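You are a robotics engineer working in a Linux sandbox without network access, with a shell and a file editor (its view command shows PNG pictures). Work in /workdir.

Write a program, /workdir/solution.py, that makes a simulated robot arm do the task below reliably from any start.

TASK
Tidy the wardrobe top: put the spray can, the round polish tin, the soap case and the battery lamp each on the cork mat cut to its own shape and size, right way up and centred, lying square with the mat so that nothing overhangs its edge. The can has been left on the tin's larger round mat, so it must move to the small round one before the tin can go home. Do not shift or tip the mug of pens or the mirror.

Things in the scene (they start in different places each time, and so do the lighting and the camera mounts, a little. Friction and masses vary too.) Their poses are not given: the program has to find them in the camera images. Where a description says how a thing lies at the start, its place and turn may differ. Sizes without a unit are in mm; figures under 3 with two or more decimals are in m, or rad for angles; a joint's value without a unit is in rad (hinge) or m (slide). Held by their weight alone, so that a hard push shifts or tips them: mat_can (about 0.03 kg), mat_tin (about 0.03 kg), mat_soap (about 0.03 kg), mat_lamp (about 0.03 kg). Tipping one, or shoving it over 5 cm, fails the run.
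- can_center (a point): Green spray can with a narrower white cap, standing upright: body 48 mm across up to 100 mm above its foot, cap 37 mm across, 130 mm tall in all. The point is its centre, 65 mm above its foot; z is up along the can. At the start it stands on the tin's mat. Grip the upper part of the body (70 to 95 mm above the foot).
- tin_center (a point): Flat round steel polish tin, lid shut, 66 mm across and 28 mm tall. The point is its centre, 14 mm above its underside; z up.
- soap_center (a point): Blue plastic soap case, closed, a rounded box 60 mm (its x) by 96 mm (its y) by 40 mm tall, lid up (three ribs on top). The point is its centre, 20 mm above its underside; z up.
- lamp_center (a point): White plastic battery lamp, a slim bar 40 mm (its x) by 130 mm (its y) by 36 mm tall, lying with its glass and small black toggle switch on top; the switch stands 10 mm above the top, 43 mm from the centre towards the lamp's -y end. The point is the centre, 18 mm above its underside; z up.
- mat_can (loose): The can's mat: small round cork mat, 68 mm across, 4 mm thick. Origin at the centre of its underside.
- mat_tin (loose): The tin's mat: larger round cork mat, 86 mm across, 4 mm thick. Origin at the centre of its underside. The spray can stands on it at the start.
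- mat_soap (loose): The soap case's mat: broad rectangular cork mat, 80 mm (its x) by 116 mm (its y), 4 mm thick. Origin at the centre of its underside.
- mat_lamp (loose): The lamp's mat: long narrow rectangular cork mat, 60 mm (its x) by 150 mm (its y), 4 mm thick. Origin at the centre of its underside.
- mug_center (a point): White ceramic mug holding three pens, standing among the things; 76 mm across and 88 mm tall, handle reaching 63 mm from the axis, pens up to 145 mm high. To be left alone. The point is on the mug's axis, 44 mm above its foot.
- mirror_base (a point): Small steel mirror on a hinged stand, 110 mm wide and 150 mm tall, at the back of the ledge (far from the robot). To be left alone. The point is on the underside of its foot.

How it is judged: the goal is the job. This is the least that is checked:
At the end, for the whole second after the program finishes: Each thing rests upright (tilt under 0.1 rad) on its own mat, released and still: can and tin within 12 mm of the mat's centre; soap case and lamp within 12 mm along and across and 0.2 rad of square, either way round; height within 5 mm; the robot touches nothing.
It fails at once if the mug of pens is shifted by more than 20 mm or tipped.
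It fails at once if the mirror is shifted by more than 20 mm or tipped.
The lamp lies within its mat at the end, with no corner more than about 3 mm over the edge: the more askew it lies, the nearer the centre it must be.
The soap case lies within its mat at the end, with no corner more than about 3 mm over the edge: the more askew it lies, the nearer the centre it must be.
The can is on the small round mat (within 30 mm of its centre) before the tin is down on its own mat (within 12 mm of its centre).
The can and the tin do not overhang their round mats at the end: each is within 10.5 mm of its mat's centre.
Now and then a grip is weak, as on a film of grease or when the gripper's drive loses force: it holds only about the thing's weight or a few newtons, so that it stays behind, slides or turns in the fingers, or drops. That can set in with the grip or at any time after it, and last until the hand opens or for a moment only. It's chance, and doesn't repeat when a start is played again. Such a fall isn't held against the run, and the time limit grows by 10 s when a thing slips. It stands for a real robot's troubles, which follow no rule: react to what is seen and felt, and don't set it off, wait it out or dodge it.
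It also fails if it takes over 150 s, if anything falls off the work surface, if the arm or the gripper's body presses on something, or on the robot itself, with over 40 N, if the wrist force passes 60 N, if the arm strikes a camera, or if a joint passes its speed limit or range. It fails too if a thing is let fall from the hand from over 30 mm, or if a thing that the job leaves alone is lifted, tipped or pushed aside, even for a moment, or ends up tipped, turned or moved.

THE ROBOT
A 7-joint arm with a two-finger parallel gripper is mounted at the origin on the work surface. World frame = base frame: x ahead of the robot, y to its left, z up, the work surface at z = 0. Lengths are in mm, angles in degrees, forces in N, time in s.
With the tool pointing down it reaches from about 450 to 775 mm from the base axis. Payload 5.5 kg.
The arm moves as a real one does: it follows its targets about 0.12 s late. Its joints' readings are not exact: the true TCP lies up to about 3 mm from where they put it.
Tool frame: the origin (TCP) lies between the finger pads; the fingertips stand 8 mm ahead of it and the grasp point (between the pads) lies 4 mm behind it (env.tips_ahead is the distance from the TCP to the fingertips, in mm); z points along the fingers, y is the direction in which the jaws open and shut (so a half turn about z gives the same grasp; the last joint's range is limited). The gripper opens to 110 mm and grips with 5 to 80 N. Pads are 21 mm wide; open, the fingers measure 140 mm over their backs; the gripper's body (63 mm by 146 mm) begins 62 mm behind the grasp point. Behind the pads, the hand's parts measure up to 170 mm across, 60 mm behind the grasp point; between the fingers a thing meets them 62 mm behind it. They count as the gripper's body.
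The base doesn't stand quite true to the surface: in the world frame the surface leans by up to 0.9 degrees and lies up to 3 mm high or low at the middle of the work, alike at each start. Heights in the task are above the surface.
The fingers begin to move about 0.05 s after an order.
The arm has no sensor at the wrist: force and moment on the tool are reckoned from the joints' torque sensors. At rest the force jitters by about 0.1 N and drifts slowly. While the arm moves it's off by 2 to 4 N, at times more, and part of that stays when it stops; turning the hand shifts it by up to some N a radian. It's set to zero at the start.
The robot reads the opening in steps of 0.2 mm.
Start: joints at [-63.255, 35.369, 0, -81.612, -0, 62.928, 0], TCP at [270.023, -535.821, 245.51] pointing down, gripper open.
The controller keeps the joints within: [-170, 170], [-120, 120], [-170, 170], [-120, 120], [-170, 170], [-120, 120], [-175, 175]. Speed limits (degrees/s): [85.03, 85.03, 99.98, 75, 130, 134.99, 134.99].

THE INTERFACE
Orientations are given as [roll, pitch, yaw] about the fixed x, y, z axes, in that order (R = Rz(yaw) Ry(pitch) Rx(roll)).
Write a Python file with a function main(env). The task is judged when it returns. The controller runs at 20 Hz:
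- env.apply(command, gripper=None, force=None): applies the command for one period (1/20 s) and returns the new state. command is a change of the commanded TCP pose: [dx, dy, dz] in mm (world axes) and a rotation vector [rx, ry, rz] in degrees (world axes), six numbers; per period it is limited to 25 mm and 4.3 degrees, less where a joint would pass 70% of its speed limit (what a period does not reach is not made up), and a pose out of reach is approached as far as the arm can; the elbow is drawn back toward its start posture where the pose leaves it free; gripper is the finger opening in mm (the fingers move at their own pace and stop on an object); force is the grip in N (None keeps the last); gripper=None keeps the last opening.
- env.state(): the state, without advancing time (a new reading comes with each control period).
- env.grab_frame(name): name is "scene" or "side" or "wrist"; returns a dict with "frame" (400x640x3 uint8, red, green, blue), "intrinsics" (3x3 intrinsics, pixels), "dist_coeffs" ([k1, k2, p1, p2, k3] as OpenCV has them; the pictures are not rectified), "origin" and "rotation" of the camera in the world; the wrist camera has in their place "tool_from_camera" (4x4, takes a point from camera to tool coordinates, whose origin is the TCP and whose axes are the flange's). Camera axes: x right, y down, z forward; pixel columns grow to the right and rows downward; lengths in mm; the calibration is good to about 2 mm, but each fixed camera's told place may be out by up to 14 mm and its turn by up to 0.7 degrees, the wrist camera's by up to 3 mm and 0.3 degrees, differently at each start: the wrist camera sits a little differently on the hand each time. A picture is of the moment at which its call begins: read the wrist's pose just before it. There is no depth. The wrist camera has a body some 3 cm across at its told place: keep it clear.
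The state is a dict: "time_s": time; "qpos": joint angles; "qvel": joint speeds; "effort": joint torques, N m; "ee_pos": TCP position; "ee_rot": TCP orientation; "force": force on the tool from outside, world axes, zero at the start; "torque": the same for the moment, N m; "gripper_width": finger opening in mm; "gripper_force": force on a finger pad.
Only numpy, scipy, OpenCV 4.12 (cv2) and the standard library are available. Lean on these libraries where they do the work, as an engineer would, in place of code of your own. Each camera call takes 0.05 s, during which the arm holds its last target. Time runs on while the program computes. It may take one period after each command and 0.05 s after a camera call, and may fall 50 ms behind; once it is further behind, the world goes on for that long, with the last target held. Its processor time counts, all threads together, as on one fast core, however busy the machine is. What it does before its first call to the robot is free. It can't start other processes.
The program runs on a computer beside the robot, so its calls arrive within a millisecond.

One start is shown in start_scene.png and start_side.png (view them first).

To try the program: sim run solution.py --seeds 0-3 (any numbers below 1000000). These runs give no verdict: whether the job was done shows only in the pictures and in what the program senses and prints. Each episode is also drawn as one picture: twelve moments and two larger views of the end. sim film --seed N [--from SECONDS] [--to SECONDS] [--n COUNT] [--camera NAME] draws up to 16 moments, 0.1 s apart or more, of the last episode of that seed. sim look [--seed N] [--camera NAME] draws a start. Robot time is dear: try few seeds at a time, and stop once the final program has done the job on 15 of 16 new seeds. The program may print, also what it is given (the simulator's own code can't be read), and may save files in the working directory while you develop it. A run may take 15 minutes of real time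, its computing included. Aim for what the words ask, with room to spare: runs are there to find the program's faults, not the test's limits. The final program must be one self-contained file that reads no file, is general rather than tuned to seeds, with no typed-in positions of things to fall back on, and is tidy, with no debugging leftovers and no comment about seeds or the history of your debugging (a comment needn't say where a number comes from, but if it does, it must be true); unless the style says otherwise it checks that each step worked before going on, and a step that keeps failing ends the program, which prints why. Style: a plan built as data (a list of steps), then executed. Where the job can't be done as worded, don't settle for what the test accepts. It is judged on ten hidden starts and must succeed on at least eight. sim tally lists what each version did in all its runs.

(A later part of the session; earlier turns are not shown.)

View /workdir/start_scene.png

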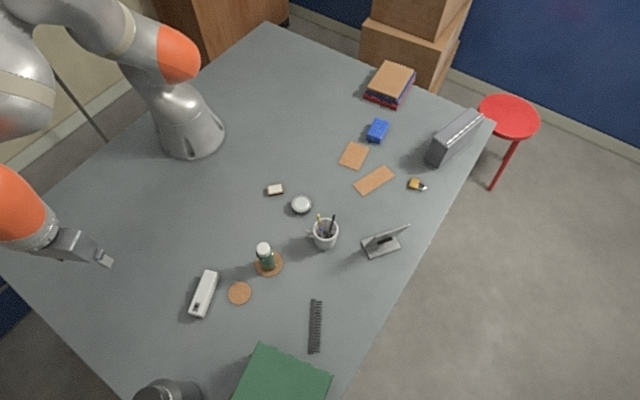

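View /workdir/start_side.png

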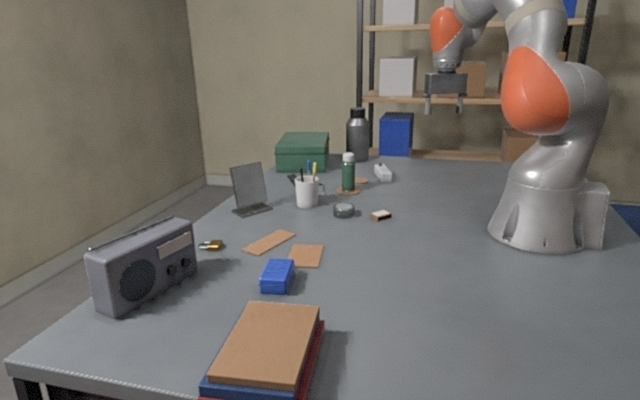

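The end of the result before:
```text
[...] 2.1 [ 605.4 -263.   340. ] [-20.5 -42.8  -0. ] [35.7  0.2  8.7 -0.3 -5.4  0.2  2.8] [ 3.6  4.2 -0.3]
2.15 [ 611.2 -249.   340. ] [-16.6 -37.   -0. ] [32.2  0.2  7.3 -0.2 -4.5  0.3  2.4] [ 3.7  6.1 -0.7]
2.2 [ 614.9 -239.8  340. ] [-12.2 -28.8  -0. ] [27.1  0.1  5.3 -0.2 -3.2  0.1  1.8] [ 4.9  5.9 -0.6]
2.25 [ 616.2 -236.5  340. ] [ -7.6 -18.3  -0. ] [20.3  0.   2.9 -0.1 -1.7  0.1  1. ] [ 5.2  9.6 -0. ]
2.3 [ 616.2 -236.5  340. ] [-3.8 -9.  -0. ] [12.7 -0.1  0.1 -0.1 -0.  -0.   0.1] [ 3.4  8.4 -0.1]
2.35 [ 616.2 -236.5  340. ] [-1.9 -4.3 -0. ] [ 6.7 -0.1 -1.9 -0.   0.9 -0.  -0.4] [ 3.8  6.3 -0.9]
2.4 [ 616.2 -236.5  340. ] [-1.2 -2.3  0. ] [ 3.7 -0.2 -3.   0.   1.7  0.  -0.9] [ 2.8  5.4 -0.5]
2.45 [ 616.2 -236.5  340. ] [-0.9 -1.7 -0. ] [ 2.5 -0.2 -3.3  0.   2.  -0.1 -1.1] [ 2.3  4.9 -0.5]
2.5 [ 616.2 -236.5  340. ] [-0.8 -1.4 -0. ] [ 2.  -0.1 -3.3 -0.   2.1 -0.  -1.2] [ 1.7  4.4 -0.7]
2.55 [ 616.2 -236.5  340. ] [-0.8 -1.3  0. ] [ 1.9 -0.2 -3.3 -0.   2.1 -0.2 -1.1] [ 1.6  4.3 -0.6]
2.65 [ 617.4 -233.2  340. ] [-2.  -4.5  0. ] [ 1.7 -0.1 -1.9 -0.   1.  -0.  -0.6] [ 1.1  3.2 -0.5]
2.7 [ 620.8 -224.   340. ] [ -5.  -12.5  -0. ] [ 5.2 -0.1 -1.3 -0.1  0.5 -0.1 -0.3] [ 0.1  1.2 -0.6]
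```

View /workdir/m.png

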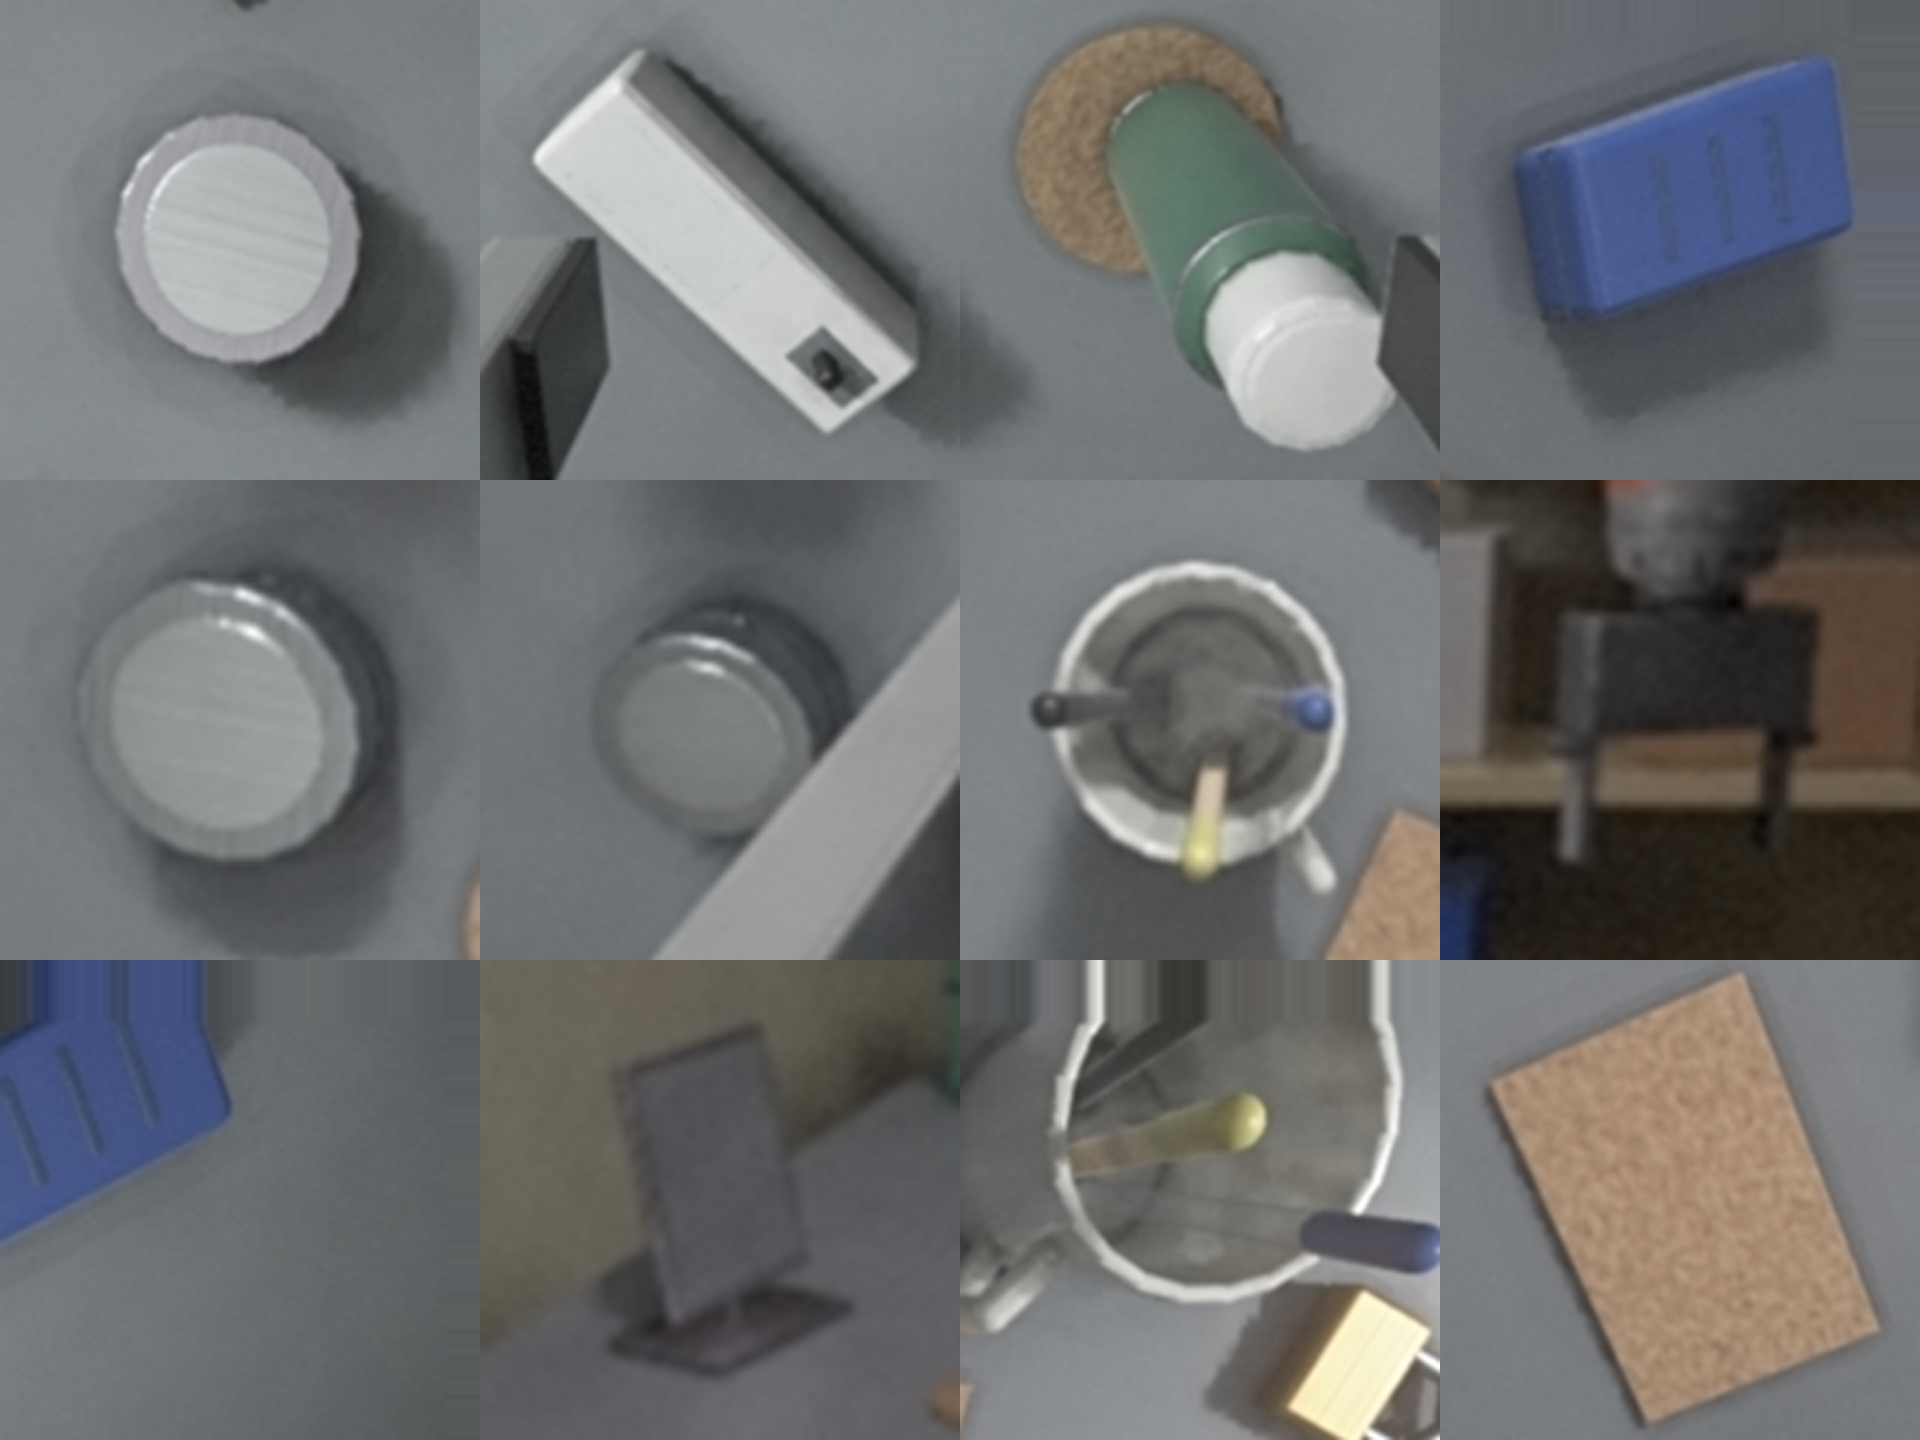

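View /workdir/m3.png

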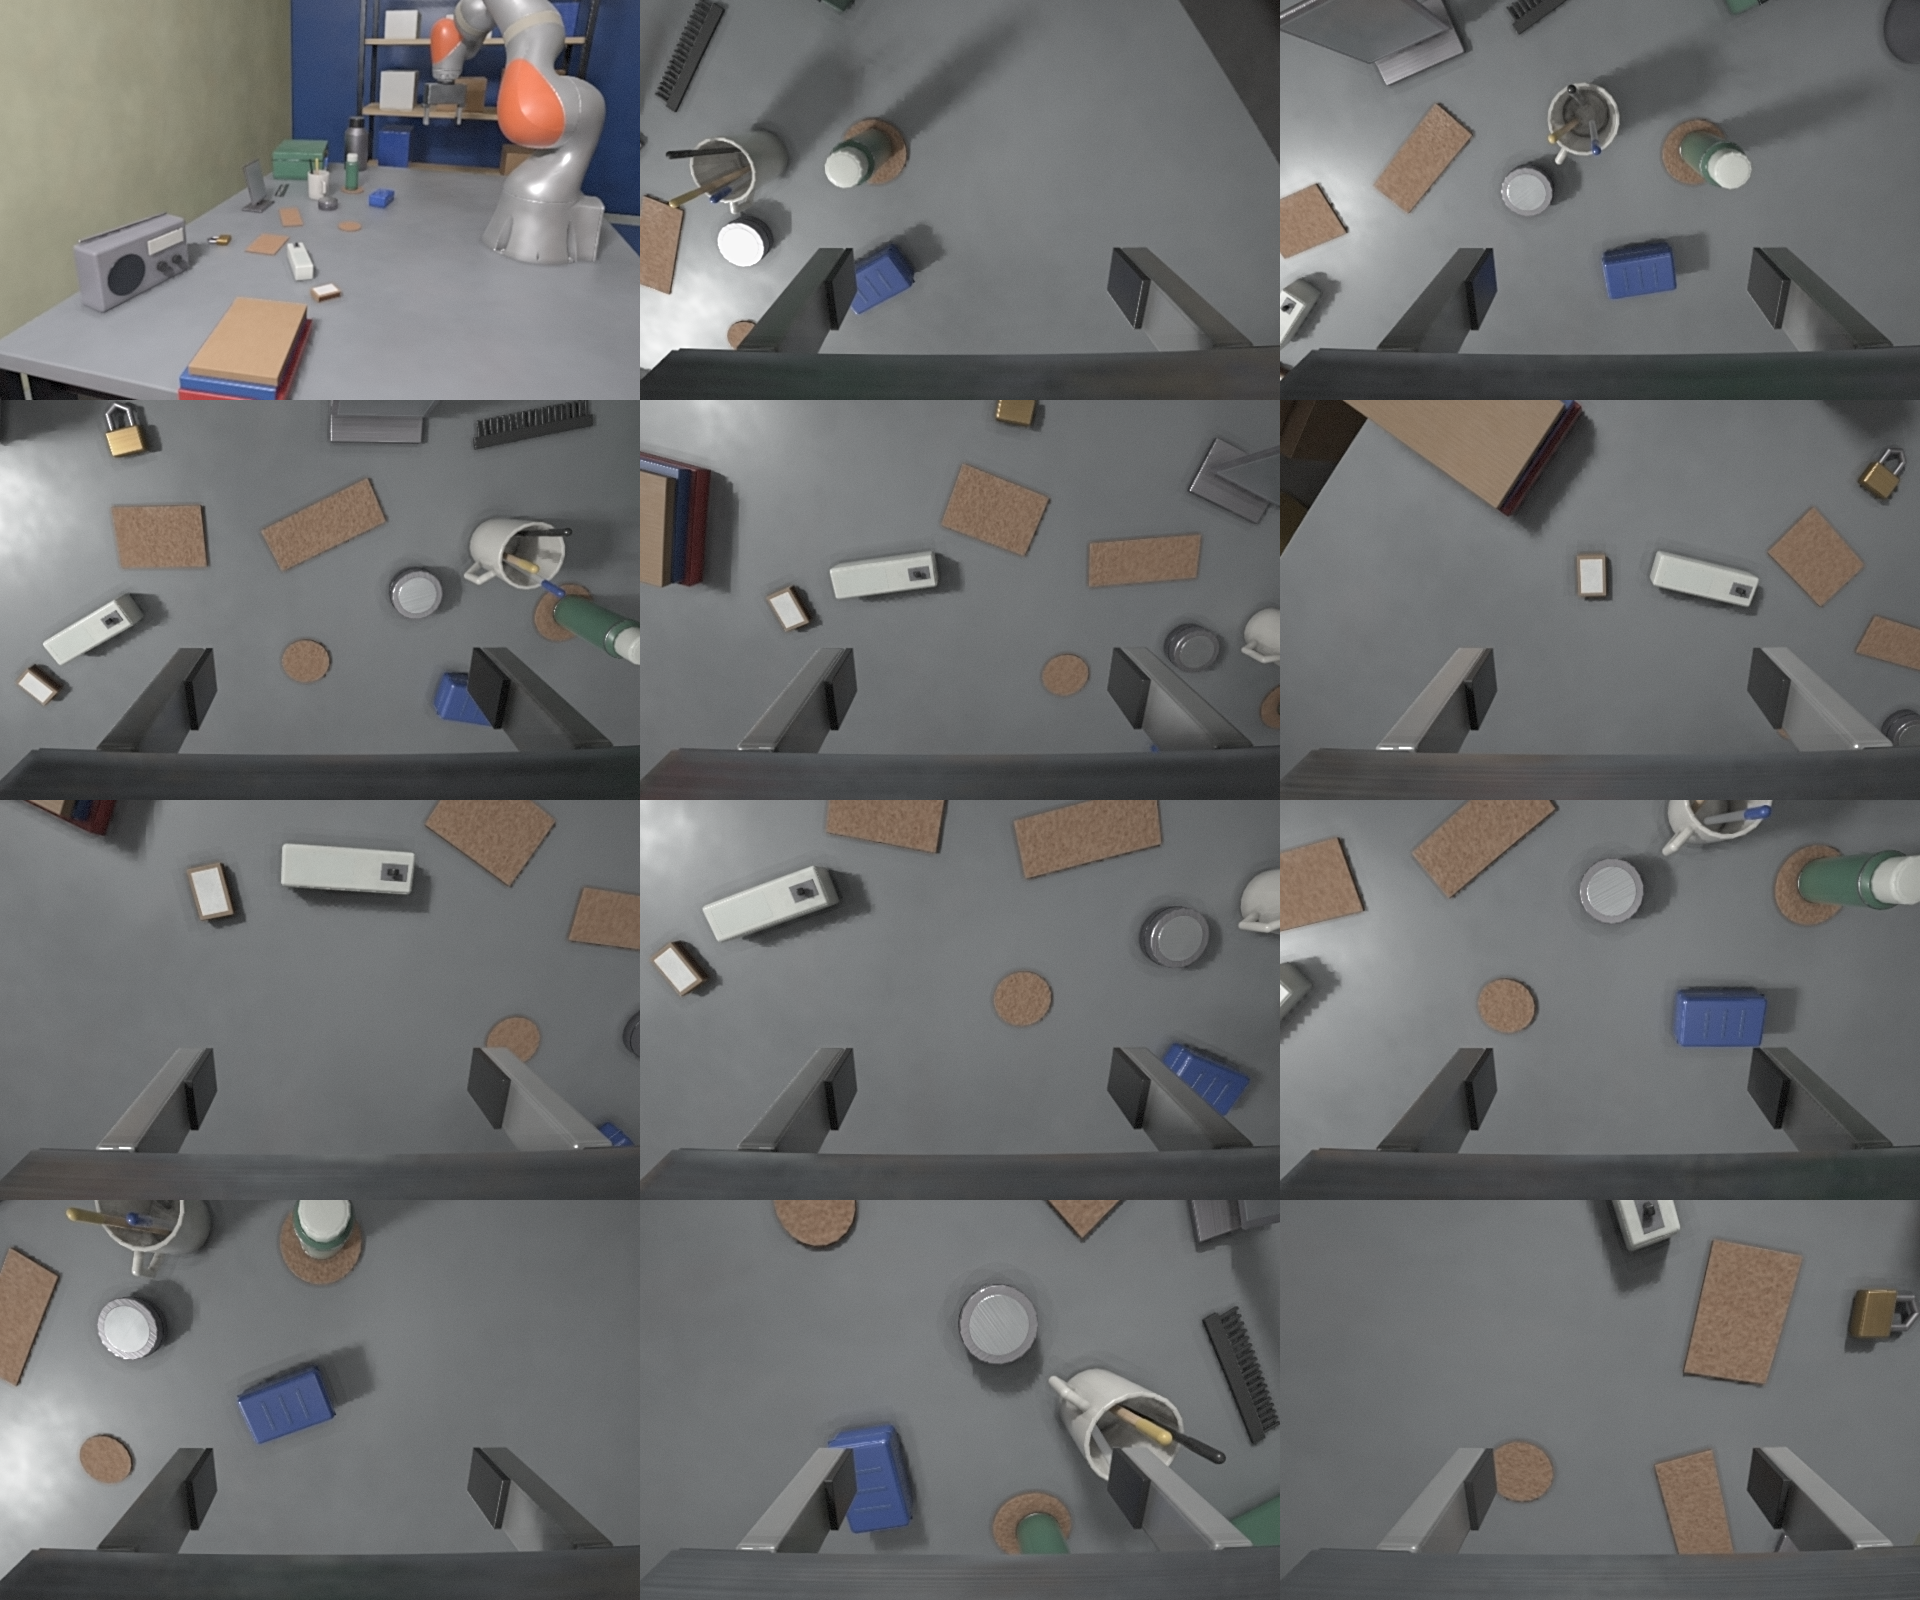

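```bash
cd /workdir; cat > dev/a_vision.py <<'E'
"""Tidy the wardrobe top: put the can, tin, soap case and lamp on their cork mats.

The wrist camera surveys the surface; things are found by template matching in top views and
measured by fitting their outlines to image edges. The job is the list PLAN at the end of the
file. Lengths are in mm, angles in radians, heights above the surface unless stated otherwise.
"""
from dataclasses import dataclass, field

import cv2
import numpy as np
from scipy import ndimage, sparse
from scipy.optimize import least_squares
from scipy.sparse.csgraph import dijkstra
from scipy.spatial.transform import Rotation

cv2.setNumThreads(1)


class StepFailed(Exception):
    """A step did not work this time; it may be tried again."""


# ---------------------------------------------------------------- geometry

def wrap(angle, period=2 * np.pi):
    return (angle + period / 2) % period - period / 2


def turned(xy, yaw):
    """The planar points xy, turned by yaw about the origin."""
    x, y = np.moveaxis(np.asarray(xy, float), -1, 0)
    return np.stack([np.cos(yaw) * x - np.sin(yaw) * y, np.sin(yaw) * x + np.cos(yaw) * y], -1)


def rigid(rotation, origin):
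    matrix = np.eye(4)
    matrix[:3, :3], matrix[:3, 3] = rotation.as_matrix(), origin
    return matrix


def transform(matrix, points):
    return points @ matrix[:3, :3].T + matrix[:3, 3]


def slab(half, corner, *heights):
    """Vertices of a rectangle with rounded corners, repeated at each of the heights."""
    angles = (np.arange(32) + 0.5) * np.pi / 16
    ring = np.c_[np.cos(angles), np.sin(angles)]
    xy = np.sign(ring) * (np.array(half) - corner) + corner * ring
    return np.vstack([np.c_[xy, np.full(len(xy), z)] for z in heights])


def disc(radius, *heights):
    return slab((radius, radius), radius, *heights)


def outside(xy, half, corner=0.0):
    """Signed distance of points from a centred rectangle with rounded corners."""
    over = np.abs(xy) - (np.array(half) - corner)
    return np.linalg.norm(np.maximum(over, 0), axis=-1) + np.minimum(over.max(-1), 0) - corner


# ---------------------------------------------------------------- what the things look like

LIGHT, CORK, BLUE, GREEN = range(4)     # image channels


@dataclass(frozen=True)
class Model:
    half: tuple         # half sizes of the footprint
    corner: float       # corner radius of the footprint
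    top: float          # height of the highest part
    channel: int        # the channel it is searched in,
    level: float        # on a section at this height
    outlines: list      # (vertices of a convex part, channel, +1 if the channel is higher inside)

    @property
    def is_round(self):
        return self.corner == max(self.half)


def mat_model(half, corner):
    return Model(half, corner, MAT_THICKNESS, CORK, MAT_THICKNESS,
                 [(slab(half, corner, 2, MAT_THICKNESS), CORK, 1)])


MAT_THICKNESS = 4
MODELS = {
    "mat_can": mat_model((34, 34), 34),
    "mat_tin": mat_model((43, 43), 43),
    "mat_soap": mat_model((40, 58), 1),
    "mat_lamp": mat_model((30, 75), 1),
    "can": Model((24, 24), 24, 130, GREEN, 60, [
        (disc(24, 4, 100), GREEN, 1),
        (np.vstack([disc(18.5, 108, 127), disc(16, 130)]), LIGHT, 1)]),
    "tin": Model((33, 33), 33, 28, LIGHT, 26, [
        (disc(32.5, 26), LIGHT, 1), (disc(25, 28), LIGHT, 1)]),
    "soap": Model((30, 48), 5, 40, BLUE, 30, [
        (np.vstack([slab((30, 48), 5, 4, 36), slab((27, 45), 3, 0, 40)]), BLUE, 1)]),
    "lamp": Model((20, 65), 3, 46, LIGHT, 35, [(slab((19.5, 64.5), 3, 34), LIGHT, 1)]),
    "mug": Model((38, 38), 38, 145, LIGHT, 87, [
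        (disc(38, 87), LIGHT, 1), (disc(34.5, 87), LIGHT, -1)]),
}
MATS = [name for name in MODELS if name.startswith("mat_")]


# ---------------------------------------------------------------- pictures

@dataclass
class Edges:
    """Image edges that belong to known points of a body."""
    view: "View"
    points: np.ndarray      # on the body, in its own frame
    normals: np.ndarray     # outward, in the image
    pixels: np.ndarray      # where the edges were seen

    def misfit(self, tool_from_body):
        expected = self.view.camera.project(transform(tool_from_body, self.points))
        return ((expected - self.pixels) * self.normals).sum(1)


class Camera:
    """The wrist camera: its lens, and its mount with a correction found at run time."""

    def __init__(self, shot):
        self.focal = np.diag(shot["intrinsics"])[:2]
        self.centre = shot["intrinsics"][:2, 2]
        self.k1, self.k2 = shot["dist_coeffs"][:2]
        self.told_mount = np.array(shot["tool_from_camera"])
        self.correct(np.zeros(6))

    def correct(self, shift_and_turn):
        change = rigid(Rotation.from_rotvec(shift_and_turn[3:]), shift_and_turn[:3])
        self.from_tool = np.linalg.inv(self.told_mount @ change)

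    def project(self, tool_points):
        """Pixels in the rectified picture."""
        points = transform(self.from_tool, tool_points)
        return points[..., :2] / np.maximum(points[..., 2:], 1) * self.focal + self.centre


def finger(side, opening, depth=64):
    """Corners of one finger in the tool frame."""
    return np.array([(x, side * (opening / 2 + y), z)
                     for x in (-10.5, 10.5) for y in (0, 15) for z in (8, -depth)])


def fill_hull(mask, pixels, margin):
    hull = cv2.convexHull(np.clip(pixels, -5000, 5000).round().astype(np.int32))
    cv2.fillConvexPoly(mask, hull, 1)
    cv2.polylines(mask, [hull], True, 1, 2 * margin)


def sample(image, pixels, border=0):
    return cv2.remap(image, pixels.astype(np.float32), None, cv2.INTER_LINEAR, borderValue=border)


class View:
    """A rectified wrist picture, split into channels, with the tool pose it was taken from."""

    def __init__(self, camera, shot, state):
        self.camera = camera
        self.opening = state["gripper_width"]
        self.tool = rigid(Rotation.from_euler("xyz", state["ee_rot"], degrees=True), state["ee_pos"])
        self.tool_from_world = np.linalg.inv(self.tool)
        rgb = cv2.undistort(shot["frame"], shot["intrinsics"], shot["dist_coeffs"])
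        self.rgb = rgb
        rgb = cv2.GaussianBlur(rgb.astype(np.float32), (0, 0), 0.7)
        grey = np.median(rgb[:340:8, ::8].reshape(-1, 3), axis=0)
        r, g, b = (plane * gain for plane, gain in zip(cv2.split(rgb), grey.mean() / grey))
        total = r + g + b + 40
        self.channels = [np.log(total) * 2.5,
                         np.minimum(r - b, 2.5 * (r - g)) / (0.13 * total),
                         (b - np.maximum(r, g)) / (0.15 * total),
                         np.minimum(g - r, 2 * (g - b)) / (0.10 * total)]
        for colour in self.channels[1:]:
            np.clip(colour, 0, 1.5, out=colour)
        self.hand = np.zeros(total.shape, np.uint8)
        for part in (finger(1, self.opening), finger(-1, self.opening), slab((28, 85), 1, -64, -80)):
            fill_hull(self.hand, camera.project(part), 12)

    def project(self, world_points):
        return self.camera.project(transform(self.tool_from_world, world_points))

    def find_edges(self, outline, tool_from_body, reach, hidden):
        """Searches across the expected outline, reach pixels each way, for its edge."""
        vertices, channel, sign = outline
        corners = self.camera.project(transform(tool_from_body, vertices))
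        loop = cv2.convexHull(corners.astype(np.float32), returnPoints=False).ravel()
        loop = np.r_[loop, loop[0]]
        sides = np.diff(corners[loop], axis=0)
        lengths = np.linalg.norm(sides, axis=1)
        run = np.r_[0, np.cumsum(lengths)]
        stations = (np.arange(48) + 0.5) / 48 * run[-1]
        points = np.stack([np.interp(stations, run, axis) for axis in vertices[loop].T], 1)
        side = np.searchsorted(run, stations) - 1
        normals = sides[side, ::-1] * (1, -1) / lengths[side, None]
        expected = self.camera.project(transform(tool_from_body, points))

        steps = np.arange(-reach - 2, reach + 3)
        probes = expected[:, None] + steps[:, None] * normals[:, None]
        profile = sign * sample(self.channels[channel], probes)
        fall = profile[:, :-2] - profile[:, 2:]
        blocked = sample(hidden, probes, border=1) > 0
        fall[blocked[:, :-2] | blocked[:, 2:]] = np.nan
        best = np.nan_to_num(fall[:, 1:-1], nan=-1).argmax(1) + 1
        before, peak, after = (fall[np.arange(len(best)), best + k] for k in (-1, 0, 1))
        good = (peak > (0.1 if channel == LIGHT else 0.2)) & (peak > before) & (peak >= after)
        offset = steps[best + 1] + 0.5 * (before - after) / np.minimum(before - 2 * peak + after, -1e-6)
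        return Edges(self, points[good], normals[good], (expected + offset[:, None] * normals)[good])


@dataclass
class Grid:
    """Square cells on the surface; rows run along world x, columns along world y."""
    low: tuple
    high: tuple
    cell: float
    shape: tuple = field(init=False)

    def __post_init__(self):
        self.shape = tuple(int(n) + 1 for n in np.subtract(self.high, self.low) / self.cell)

    def xy(self, index):
        return np.add(self.low, np.multiply(index, self.cell))

    def index(self, xy):
        index = np.round(np.subtract(xy, self.low) / self.cell).astype(int)
        return tuple(np.clip(index, 0, np.subtract(self.shape, 1)).T)

    def points(self):
        return self.xy(np.moveaxis(np.indices(self.shape), 0, -1))


def square(radius, cell, centre=(0, 0)):
    radius = np.ceil(radius / cell) * cell
    return Grid(np.subtract(centre, radius), np.add(centre, radius + cell / 2), cell)


# ---------------------------------------------------------------- the scene

WORK_AREA = (220, -620), (920, 620)
WORK_MIDDLE = np.mean(WORK_AREA, axis=0)


class Scene:
    """What is known of the surface and the things on it."""

    def __init__(self):
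        self.plane = np.zeros(3)    # slopes along x and y, and world z at WORK_MIDDLE
        self.poses = {}             # name: (x, y, yaw)
        self.clutter = np.zeros((0, 3))     # x, y and height of everything else

    def surface_z(self, xy):
        return (xy - WORK_MIDDLE) @ self.plane[:2] + self.plane[2]

    def lean(self):
        return Rotation.from_rotvec([self.plane[1], -self.plane[0], 0])

    def distance(self, name, xy):
        """How far points lie outside a thing's footprint."""
        pose, model = self.poses[name], MODELS[name]
        return outside(turned(xy - pose[:2], -pose[2]), model.half, model.corner)

    def seat(self, name, xy):
        """The height of a thing's underside when it rests at xy."""
        on_mat = name not in MATS and any(self.distance(mat, xy) < 0 for mat in MATS if mat in self.poses)
        return MAT_THICKNESS * on_mat

    def frame(self, name, pose):
        z = self.surface_z(pose[:2]) + self.seat(name, pose[:2])
        return rigid(self.lean() * Rotation.from_rotvec([0, 0, pose[2]]), [*pose[:2], z])

    def top_view(self, view, image, grid, height):
        """The image laid on the grid at a height, and the cells of which it tells."""
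        index = np.float32([(0, 0), (0, 1), (1, 0)])
        xy = grid.xy(index)
        origin, right, down = transform(view.camera.from_tool @ view.tool_from_world,
                                        np.c_[xy, self.surface_z(xy) + height])
        lens = np.vstack([np.c_[np.diag(view.camera.focal), view.camera.centre], (0, 0, 1)])
        warp = lens @ np.c_[right - origin, down - origin, origin]
        size = grid.shape[::-1]
        return (cv2.warpPerspective(image, warp, size, flags=cv2.WARP_INVERSE_MAP | cv2.INTER_LINEAR),
                cv2.warpPerspective(1 - view.hand, warp, size, flags=cv2.WARP_INVERSE_MAP))

    def evidence(self, model, views, grid):
        """Top views of the model's colour, or of edge directions, averaged over the views."""
        total, count = 0, 0
        for view in views:
            image, seen = self.top_view(view, view.channels[model.channel], grid, model.level)
            seen = cv2.erode(seen, np.ones((5, 5))).astype(np.float32)
            layers = edge_directions(image, 0.08) if model.channel == LIGHT else [np.clip(3 * image - 0.8, 0, 1)]
            total, count = total + np.array(layers) * seen, count + seen
        return total / np.maximum(count, min(2, len(views)))

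    def search(self, name, views, grid):
        """The pose on the grid that best matches the thing, and how well, from 0 to 1."""
        model = MODELS[name]
        layers = self.evidence(model, views, grid)
        allowed = np.ones(grid.shape, bool)
        for other in self.poses:
            if other != name and (other in MATS) == (name in MATS):
                allowed &= self.distance(other, grid.points()) > 10
        best = None, -1
        for yaw in [0] if model.is_round else np.arange(24) * np.pi / 24:
            score = allowed * sum(cv2.filter2D(layer, -1, kernel, borderType=cv2.BORDER_CONSTANT)
                                  for layer, kernel in zip(layers, template(name, yaw, grid.cell)))
            if score.max() > best[1]:
                best = np.r_[grid.xy(np.unravel_index(score.argmax(), grid.shape)), yaw], score.max()
        return best

    def edges_of(self, name, views, reach):
        found = []
        body = self.frame(name, self.poses[name])
        solids = [transform(self.frame(other, pose), slab(MODELS[other].half, MODELS[other].corner, 0,
                                                          MODELS[other].outlines[-1][0][:, 2].max()))
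                  for other, pose in self.poses.items() if MODELS[other].top > MODELS[name].top]
        for view in views:
            hidden = view.hand.copy()
            for solid in solids:
                fill_hull(hidden, view.project(solid), 1)
            found += [view.find_edges(outline, view.tool_from_world @ body, reach, hidden)
                      for outline in MODELS[name].outlines]
        return [edges for edges in found if len(edges.points) >= 6]

    def misfit(self, name, pose, found):
        body = self.frame(name, pose)
        return np.concatenate([edges.misfit(edges.view.tool_from_world @ body) for edges in found] + [[]])

    def refine(self, name, views):
        """Fits the thing's pose to its edges; returns the number of edge points that agree."""
        for reach in (6, 3):
            start = self.poses[name]
            found = self.edges_of(name, views, reach)
            fit = least_squares(lambda pose: np.r_[self.misfit(name, pose, found), (pose - start) * (0.1, 0.1, 5)],
                                start, loss="cauchy", x_scale=(1, 1, 0.02), ftol=1e-4)
            self.poses[name] = fit.x
        self.last = fit.fun
        return np.sum(np.abs(fit.fun[:-3]) < 1.5)

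    def calibrate(self, views):
        """Adjusts the camera mount, the surface and the known poses together."""
        camera, names = views[0].camera, list(self.poses)
        spread = np.r_[2, 2, 2, np.radians([0.2, 0.2, 0.2]), 0.02, 0.02, 5]
        scale = np.r_[spread, np.tile((20, 20, 0.5), len(names))]
        start = np.r_[np.zeros(6), self.plane, np.concatenate([self.poses[name] for name in names])]
        values = start

        def adopt(values):
            camera.correct(values[:6])
            self.plane = values[6:9]
            self.poses.update(zip(names, values[9:].reshape(-1, 3)))

        def misfit(values):
            adopt(values)
            return np.concatenate([self.misfit(name, self.poses[name], found[name]) for name in names]
                                  + [(values - start) / scale])

        for reach in (9, 3):
            found = {name: self.edges_of(name, views, reach) for name in names}
            fit = least_squares(misfit, values, loss="soft_l1", x_scale=scale, ftol=1e-3)
            values = fit.x
            adopt(values)
        self.last = fit.fun; self.cal = values[:9]


def edge_directions(image, floor):
    """Cosine and sine of twice the gradient's angle, faded where the gradient is under floor."""
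    dx, dy = (cv2.Sobel(image, cv2.CV_32F, *order, scale=1 / 8) for order in ((1, 0), (0, 1)))
    power = dx * dx + dy * dy + np.float32(floor ** 2)
    return [(dx * dx - dy * dy) / power, 2 * dx * dy / power]


def template(name, yaw, cell):
    """Kernels that answer with 1 to perfect evidence of the thing."""
    model = MODELS[name]
    xy = turned(square(np.hypot(*model.half) + 12, cell).points(), -yaw)
    distance = outside(xy, model.half, model.corner).astype(np.float32)
    if model.channel != LIGHT:
        within = (distance < 0) & (distance > (-9 if name in MATS else -np.inf))
        around = (distance > 2) & (distance < 10)
        return [within / within.sum() - around / around.sum()]
    insets = [model.half[0] - vertices[:, 0].max() for vertices, _, _ in model.outlines]
    weight = sum(np.exp(-0.5 * ((distance + inset) / 1.5) ** 2) for inset in insets)
    return [layer * weight / weight.sum() for layer in edge_directions(distance, 1e-3)]
E
cat > dev/t1.py <<'E'
import sys,pickle,time; sys.path.insert(0,'dev')
from a_vision import *
np.set_printoptions(precision=2,suppress=True,linewidth=200)
def draw(sc,v):
    im=v.rgb[...,::-1].copy()
    for n,p in sc.poses.items():
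        for o in MODELS[n].outlines:
            u=v.project(transform(sc.frame(n,p),o[0]))
            cv2.polylines(im,[cv2.convexHull((np.clip(u,-3000,3000)*16).astype(np.int32))],True,(0,0,255),1,cv2.LINE_AA,4)
    for s in(1,-1):
        u=v.camera.project(finger(s,v.opening)); cv2.polylines(im,[cv2.convexHull((u*16).astype(np.int32))],True,(0,255,0),1,cv2.LINE_AA,4)
    cv2.drawContours(im,cv2.findContours(v.hand,0,1)[0],-1,(255,0,0))
    return im
def load(s,verbose=True):
    rec,log=pickle.load(open(f'data/s{s}.pkl','rb'))
    t=time.process_time()
    cam=Camera(rec[2][2]); views=[View(cam,r[2],r[1]) for r in rec[2:]]
    sc=Scene(); g=Grid(*WORK_AREA,2.5); out=[]
    for n in ['mat_lamp','mat_soap','mat_tin','mat_can','can','soap']:
        p,q=sc.search(n,views,g); sc.poses[n]=p; out.append((n,p,q))
    t1=time.process_time()
    sc.calibrate(views); t2=time.process_time()
    print(s,sc.cal[:3],np.degrees(sc.cal[3:8]),sc.cal[8],np.median(abs(sc.last)),t1-t,t2-t1)
    for n in ['mug','lamp','tin']:
        p,q=sc.search(n,views,g); sc.poses[n]=p; out.append((n,p,q))
    for n,p,q in out:
        k=sc.refine(n,views)
        if verbose: print('  ',n,p,round(q,2),sc.poses[n]-p,k,len(sc.last),np.median(sc.last).round(2),np.median(abs(sc.last)).round(2))
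    print(time.process_time()-t2)
    return sc,views
if __name__=='__main__':
  for s in range(1,7):
    sc,views=load(s)
    im=[draw(sc,v) for v in views[2:]]
    cv2.imwrite(f'm{s}.png',np.vstack([np.hstack(im[i:i+3]) for i in (0,3,6)]))
E
OMP_NUM_THREADS=1 OPENBLAS_NUM_THREADS=1 python3 dev/t1.py
```

View /workdir/m6.png

```text
1 [ 0.16 -0.55  0.62] [-0.14  0.3  -0.32 -0.68  0.46] 4.937162816288721 0.8778436791728015 0.906657127 0.5154862649999998
   mat_lamp [620.  137.5   0. ] 0.78 [ 1.59 -2.97 -0.04] 265 394 -0.92 0.92
   mat_soap [ 555.  -122.5    0. ] 0.86 [ 1.93 -2.84  0.04] 249 364 -0.84 0.84
   mat_tin [ 457.5 -285.     0. ] 0.69 [-0.17 -2.8  -0.01] 180 194 -0.56 0.57
   mat_can [422.5 195.    0. ] 0.89 [ 4.57 -2.2   0.01] 246 272 -0.65 0.66
   can [ 465. -270.    0.] 0.33 [ -9.73 -10.26  -0.26] 193 244 -0.03 0.54
   soap [ 590.   -385.      0.13] 0.8 [-0.69 -2.67  0.03] 103 153 0.67 0.77
   mug [662.5 275.    0. ] 0.62 [ 0.15  0.95 -0.01] 322 355 0.14 0.49
   lamp [717.5  -37.5    2.75] 0.88 [-0.57 -0.59  0.03] 194 224 0.11 0.7
   tin [472.5 282.5   0. ] 0.74 [ 0.2  -0.18 -0.01] 508 519 0.07 0.47
0.7188007880000002
2 [-0.78 -2.4  -0.12] [-0.19 -0.01 -0.57 -0.64  0.39] 2.8210063255805657 0.60503142544248 0.8792781569999999 0.5374195229999996
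   mat_lamp [400.   350.     0.13] 0.92 [ 2.37 -0.1   0.  ] 202 208 -0.51 0.52
   mat_soap [537.5  262.5    2.75] 0.9 [-0.12  0.04  0.04] 271 310 -0.6 0.6
   mat_tin [ 637.5 -165.     0. ] 0.67 [1.57 1.54 0.01] 267 279 -0.51 0.52
   mat_can [500.   17.5   0. ] 0.92 [0.79 1.6  0.02] 314 325 -0.47 0.53
   can [ 630. -160.    0.] 0.26 [ 4.58 -2.43  0.31] 270 365 -0.13 0.69
   soap [650.   -15.     0.13] 0.72 [ 1.71  2.05 -0.02] 250 318 0.72 0.73
   mug [422.5 152.5   0. ] 0.63 [ 0.15  2.96 -0.03] 285 305 0.14 0.49
   lamp [ 542.5  -285.      3.01] 0.85 [ 0.1   0.37 -0.03] 272 279 -0.28 0.31
   tin [710.   92.5   0. ] 0.6 [-0.71 -1.13 -0.07] 403 460 0.01 0.56
0.7011885480000002
3 [-1.3  -0.46  0.37] [-0.16  0.24 -0.4  -0.37  0.34] 3.793506987016507 0.5134808436919331 0.7813832830000003 0.4944996399999999
   mat_lamp [682.5    2.5    0.39] 0.8 [-0.59 -0.82  0.06] 318 340 -0.55 0.55
   mat_soap [667.5 215.    0. ] 0.92 [-0.56 -0.44  0.02] 286 302 -0.39 0.43
   mat_tin [ 562.5 -342.5    0. ] 0.67 [ 1.17 -0.1  -0.  ] 183 187 -0.17 0.23
   mat_can [487.5  25.    0. ] 0.91 [ 1.19 -0.1   0.02] 320 323 -0.42 0.42
   can [ 570. -345.    0.] 0.29 [-1.12 -2.5  -0.01] 214 258 -0.0 0.73
   soap [ 432.5  -217.5     3.01] 0.75 [ 2.23 -1.43 -0.06] 141 169 0.67 0.68
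   mug [ 662.5 -227.5    0. ] 0.62 [-1.    1.71  0.01] 354 402 0.05 0.54
   lamp [545.   317.5    0.52] 0.88 [-2.33  0.58 -0.02] 186 237 -0.66 0.76
   tin [ 597.5 -120.     0. ] 0.67 [-0.8   0.2   0.05] 673 705 0.1 0.45
0.7075151850000001
4 [-1.37  0.6   0.3 ] [-0.09  0.23 -0.23 -0.37  0.52] 0.7034532783901676 0.35954488403203877 0.7734067769999999 0.4572076220000003
   mat_lamp [365.   255.     3.01] 0.96 [ 0.8  -3.06  0.  ] 171 174 -0.17 0.24
   mat_soap [ 545. -285.    0.] 0.95 [-1.23 -1.63 -0.02] 285 298 -0.38 0.39
   mat_tin [542.5 450.    0. ] 0.75 [-0.19 -2.44 -0.02] 143 146 -0.06 0.19
   mat_can [ 642.5 -200.     0. ] 0.89 [ 0.33  0.64 -0.01] 363 367 -0.22 0.28
   can [542.5 447.5   0. ] 0.12 [-1.56  2.75 -0.23] 88 124 -0.03 0.59
   soap [ 387.5  -257.5     2.49] 0.78 [-1.29 -0.08 -0.03] 103 131 0.73 0.78
   mug [655.  287.5   0. ] 0.61 [0.27 2.98 0.01] 313 342 0.08 0.48
   lamp [ 440.   -387.5     0.65] 0.8 [-1.03 -0.46 -0.01] 167 195 -0.32 0.53
   tin [645.  132.5   0. ] 0.69 [-0.78  1.45  0.04] 669 687 0.05 0.43
0.6836073650000003
5 [-1.53  1.01  0.71] [-0.33  0.18 -0.52 -1.07  0.42] 2.3890907540220954 0.8945266012451595 0.8314002849999991 0.6185359050000017
   mat_lamp [535.   320.     0.39] 0.83 [-1.74 -3.31 -0.05] 172 289 -0.83 0.84
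   mat_soap [647.5  -70.     2.88] 0.88 [-4.09  1.06  0.  ] 291 397 -0.97 0.97
   mat_tin [432.5 272.5   0. ] 0.65 [-0.92 -1.97  0.03] 177 204 -0.39 0.45
   mat_can [535.  -5.   0.] 0.91 [-2.06  0.64  0.02] 319 361 -0.88 0.89
   can [442.5 280.    0. ] 0.41 [-9.85 -3.94  0.42] 186 246 0.01 0.7
   soap [ 527.5  -292.5     2.62] 0.81 [-1.01  4.13 -0.04] 209 235 0.55 0.56
   mug [ 672.5 -302.5    0. ] 0.63 [-1.59  3.29 -0.22] 231 266 0.11 0.56
   lamp [ 367.5  -302.5     0.52] 0.63 [-0.62 -0.34  0.07] 123 131 -0.32 0.36
   tin [620.  152.5   0. ] 0.66 [-1.9   0.71  0.02] 706 736 0.02 0.49
0.6941423019999995
6 [-2.28  0.19  0.72] [-0.12  0.24 -0.27 -0.54  0.28] 5.4756792749002345 0.5039713158975566 0.8180928489999992 0.4056467890000004
   mat_lamp [585.    65.     0.26] 0.89 [-0.62  0.2   0.02] 395 407 -0.5 0.51
   mat_soap [370.   342.5    0.39] 0.73 [ 3.2  -1.29 -0.04] 135 139 -0.5 0.54
   mat_tin [ 600. -225.    0.] 0.69 [-0.41  1.83  0.  ] 268 275 -0.25 0.33
   mat_can [682.5  80.    0. ] 0.9 [-0.82  0.25  0.  ] 349 356 -0.37 0.39
   can [ 610.  -222.5    0. ] 0.24 [-1.71 -2.28 -0.3 ] 293 364 0.0 0.71
   soap [ 472.5 -510.     0. ] 0.73 [ 2.93  1.64 -0.05] 104 129 0.57 0.57
   mug [452.5 240.    0. ] 0.66 [-2.44  1.41 -0.  ] 366 402 0.16 0.52
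   lamp [ 472.5  -200.      0.39] 0.89 [-1.48 -0.04 -0.02] 239 246 -0.15 0.25
   tin [555. -75.   0.] 0.72 [0.63 0.04 0.07] 672 685 0.13 0.43
0.705573492000001
```

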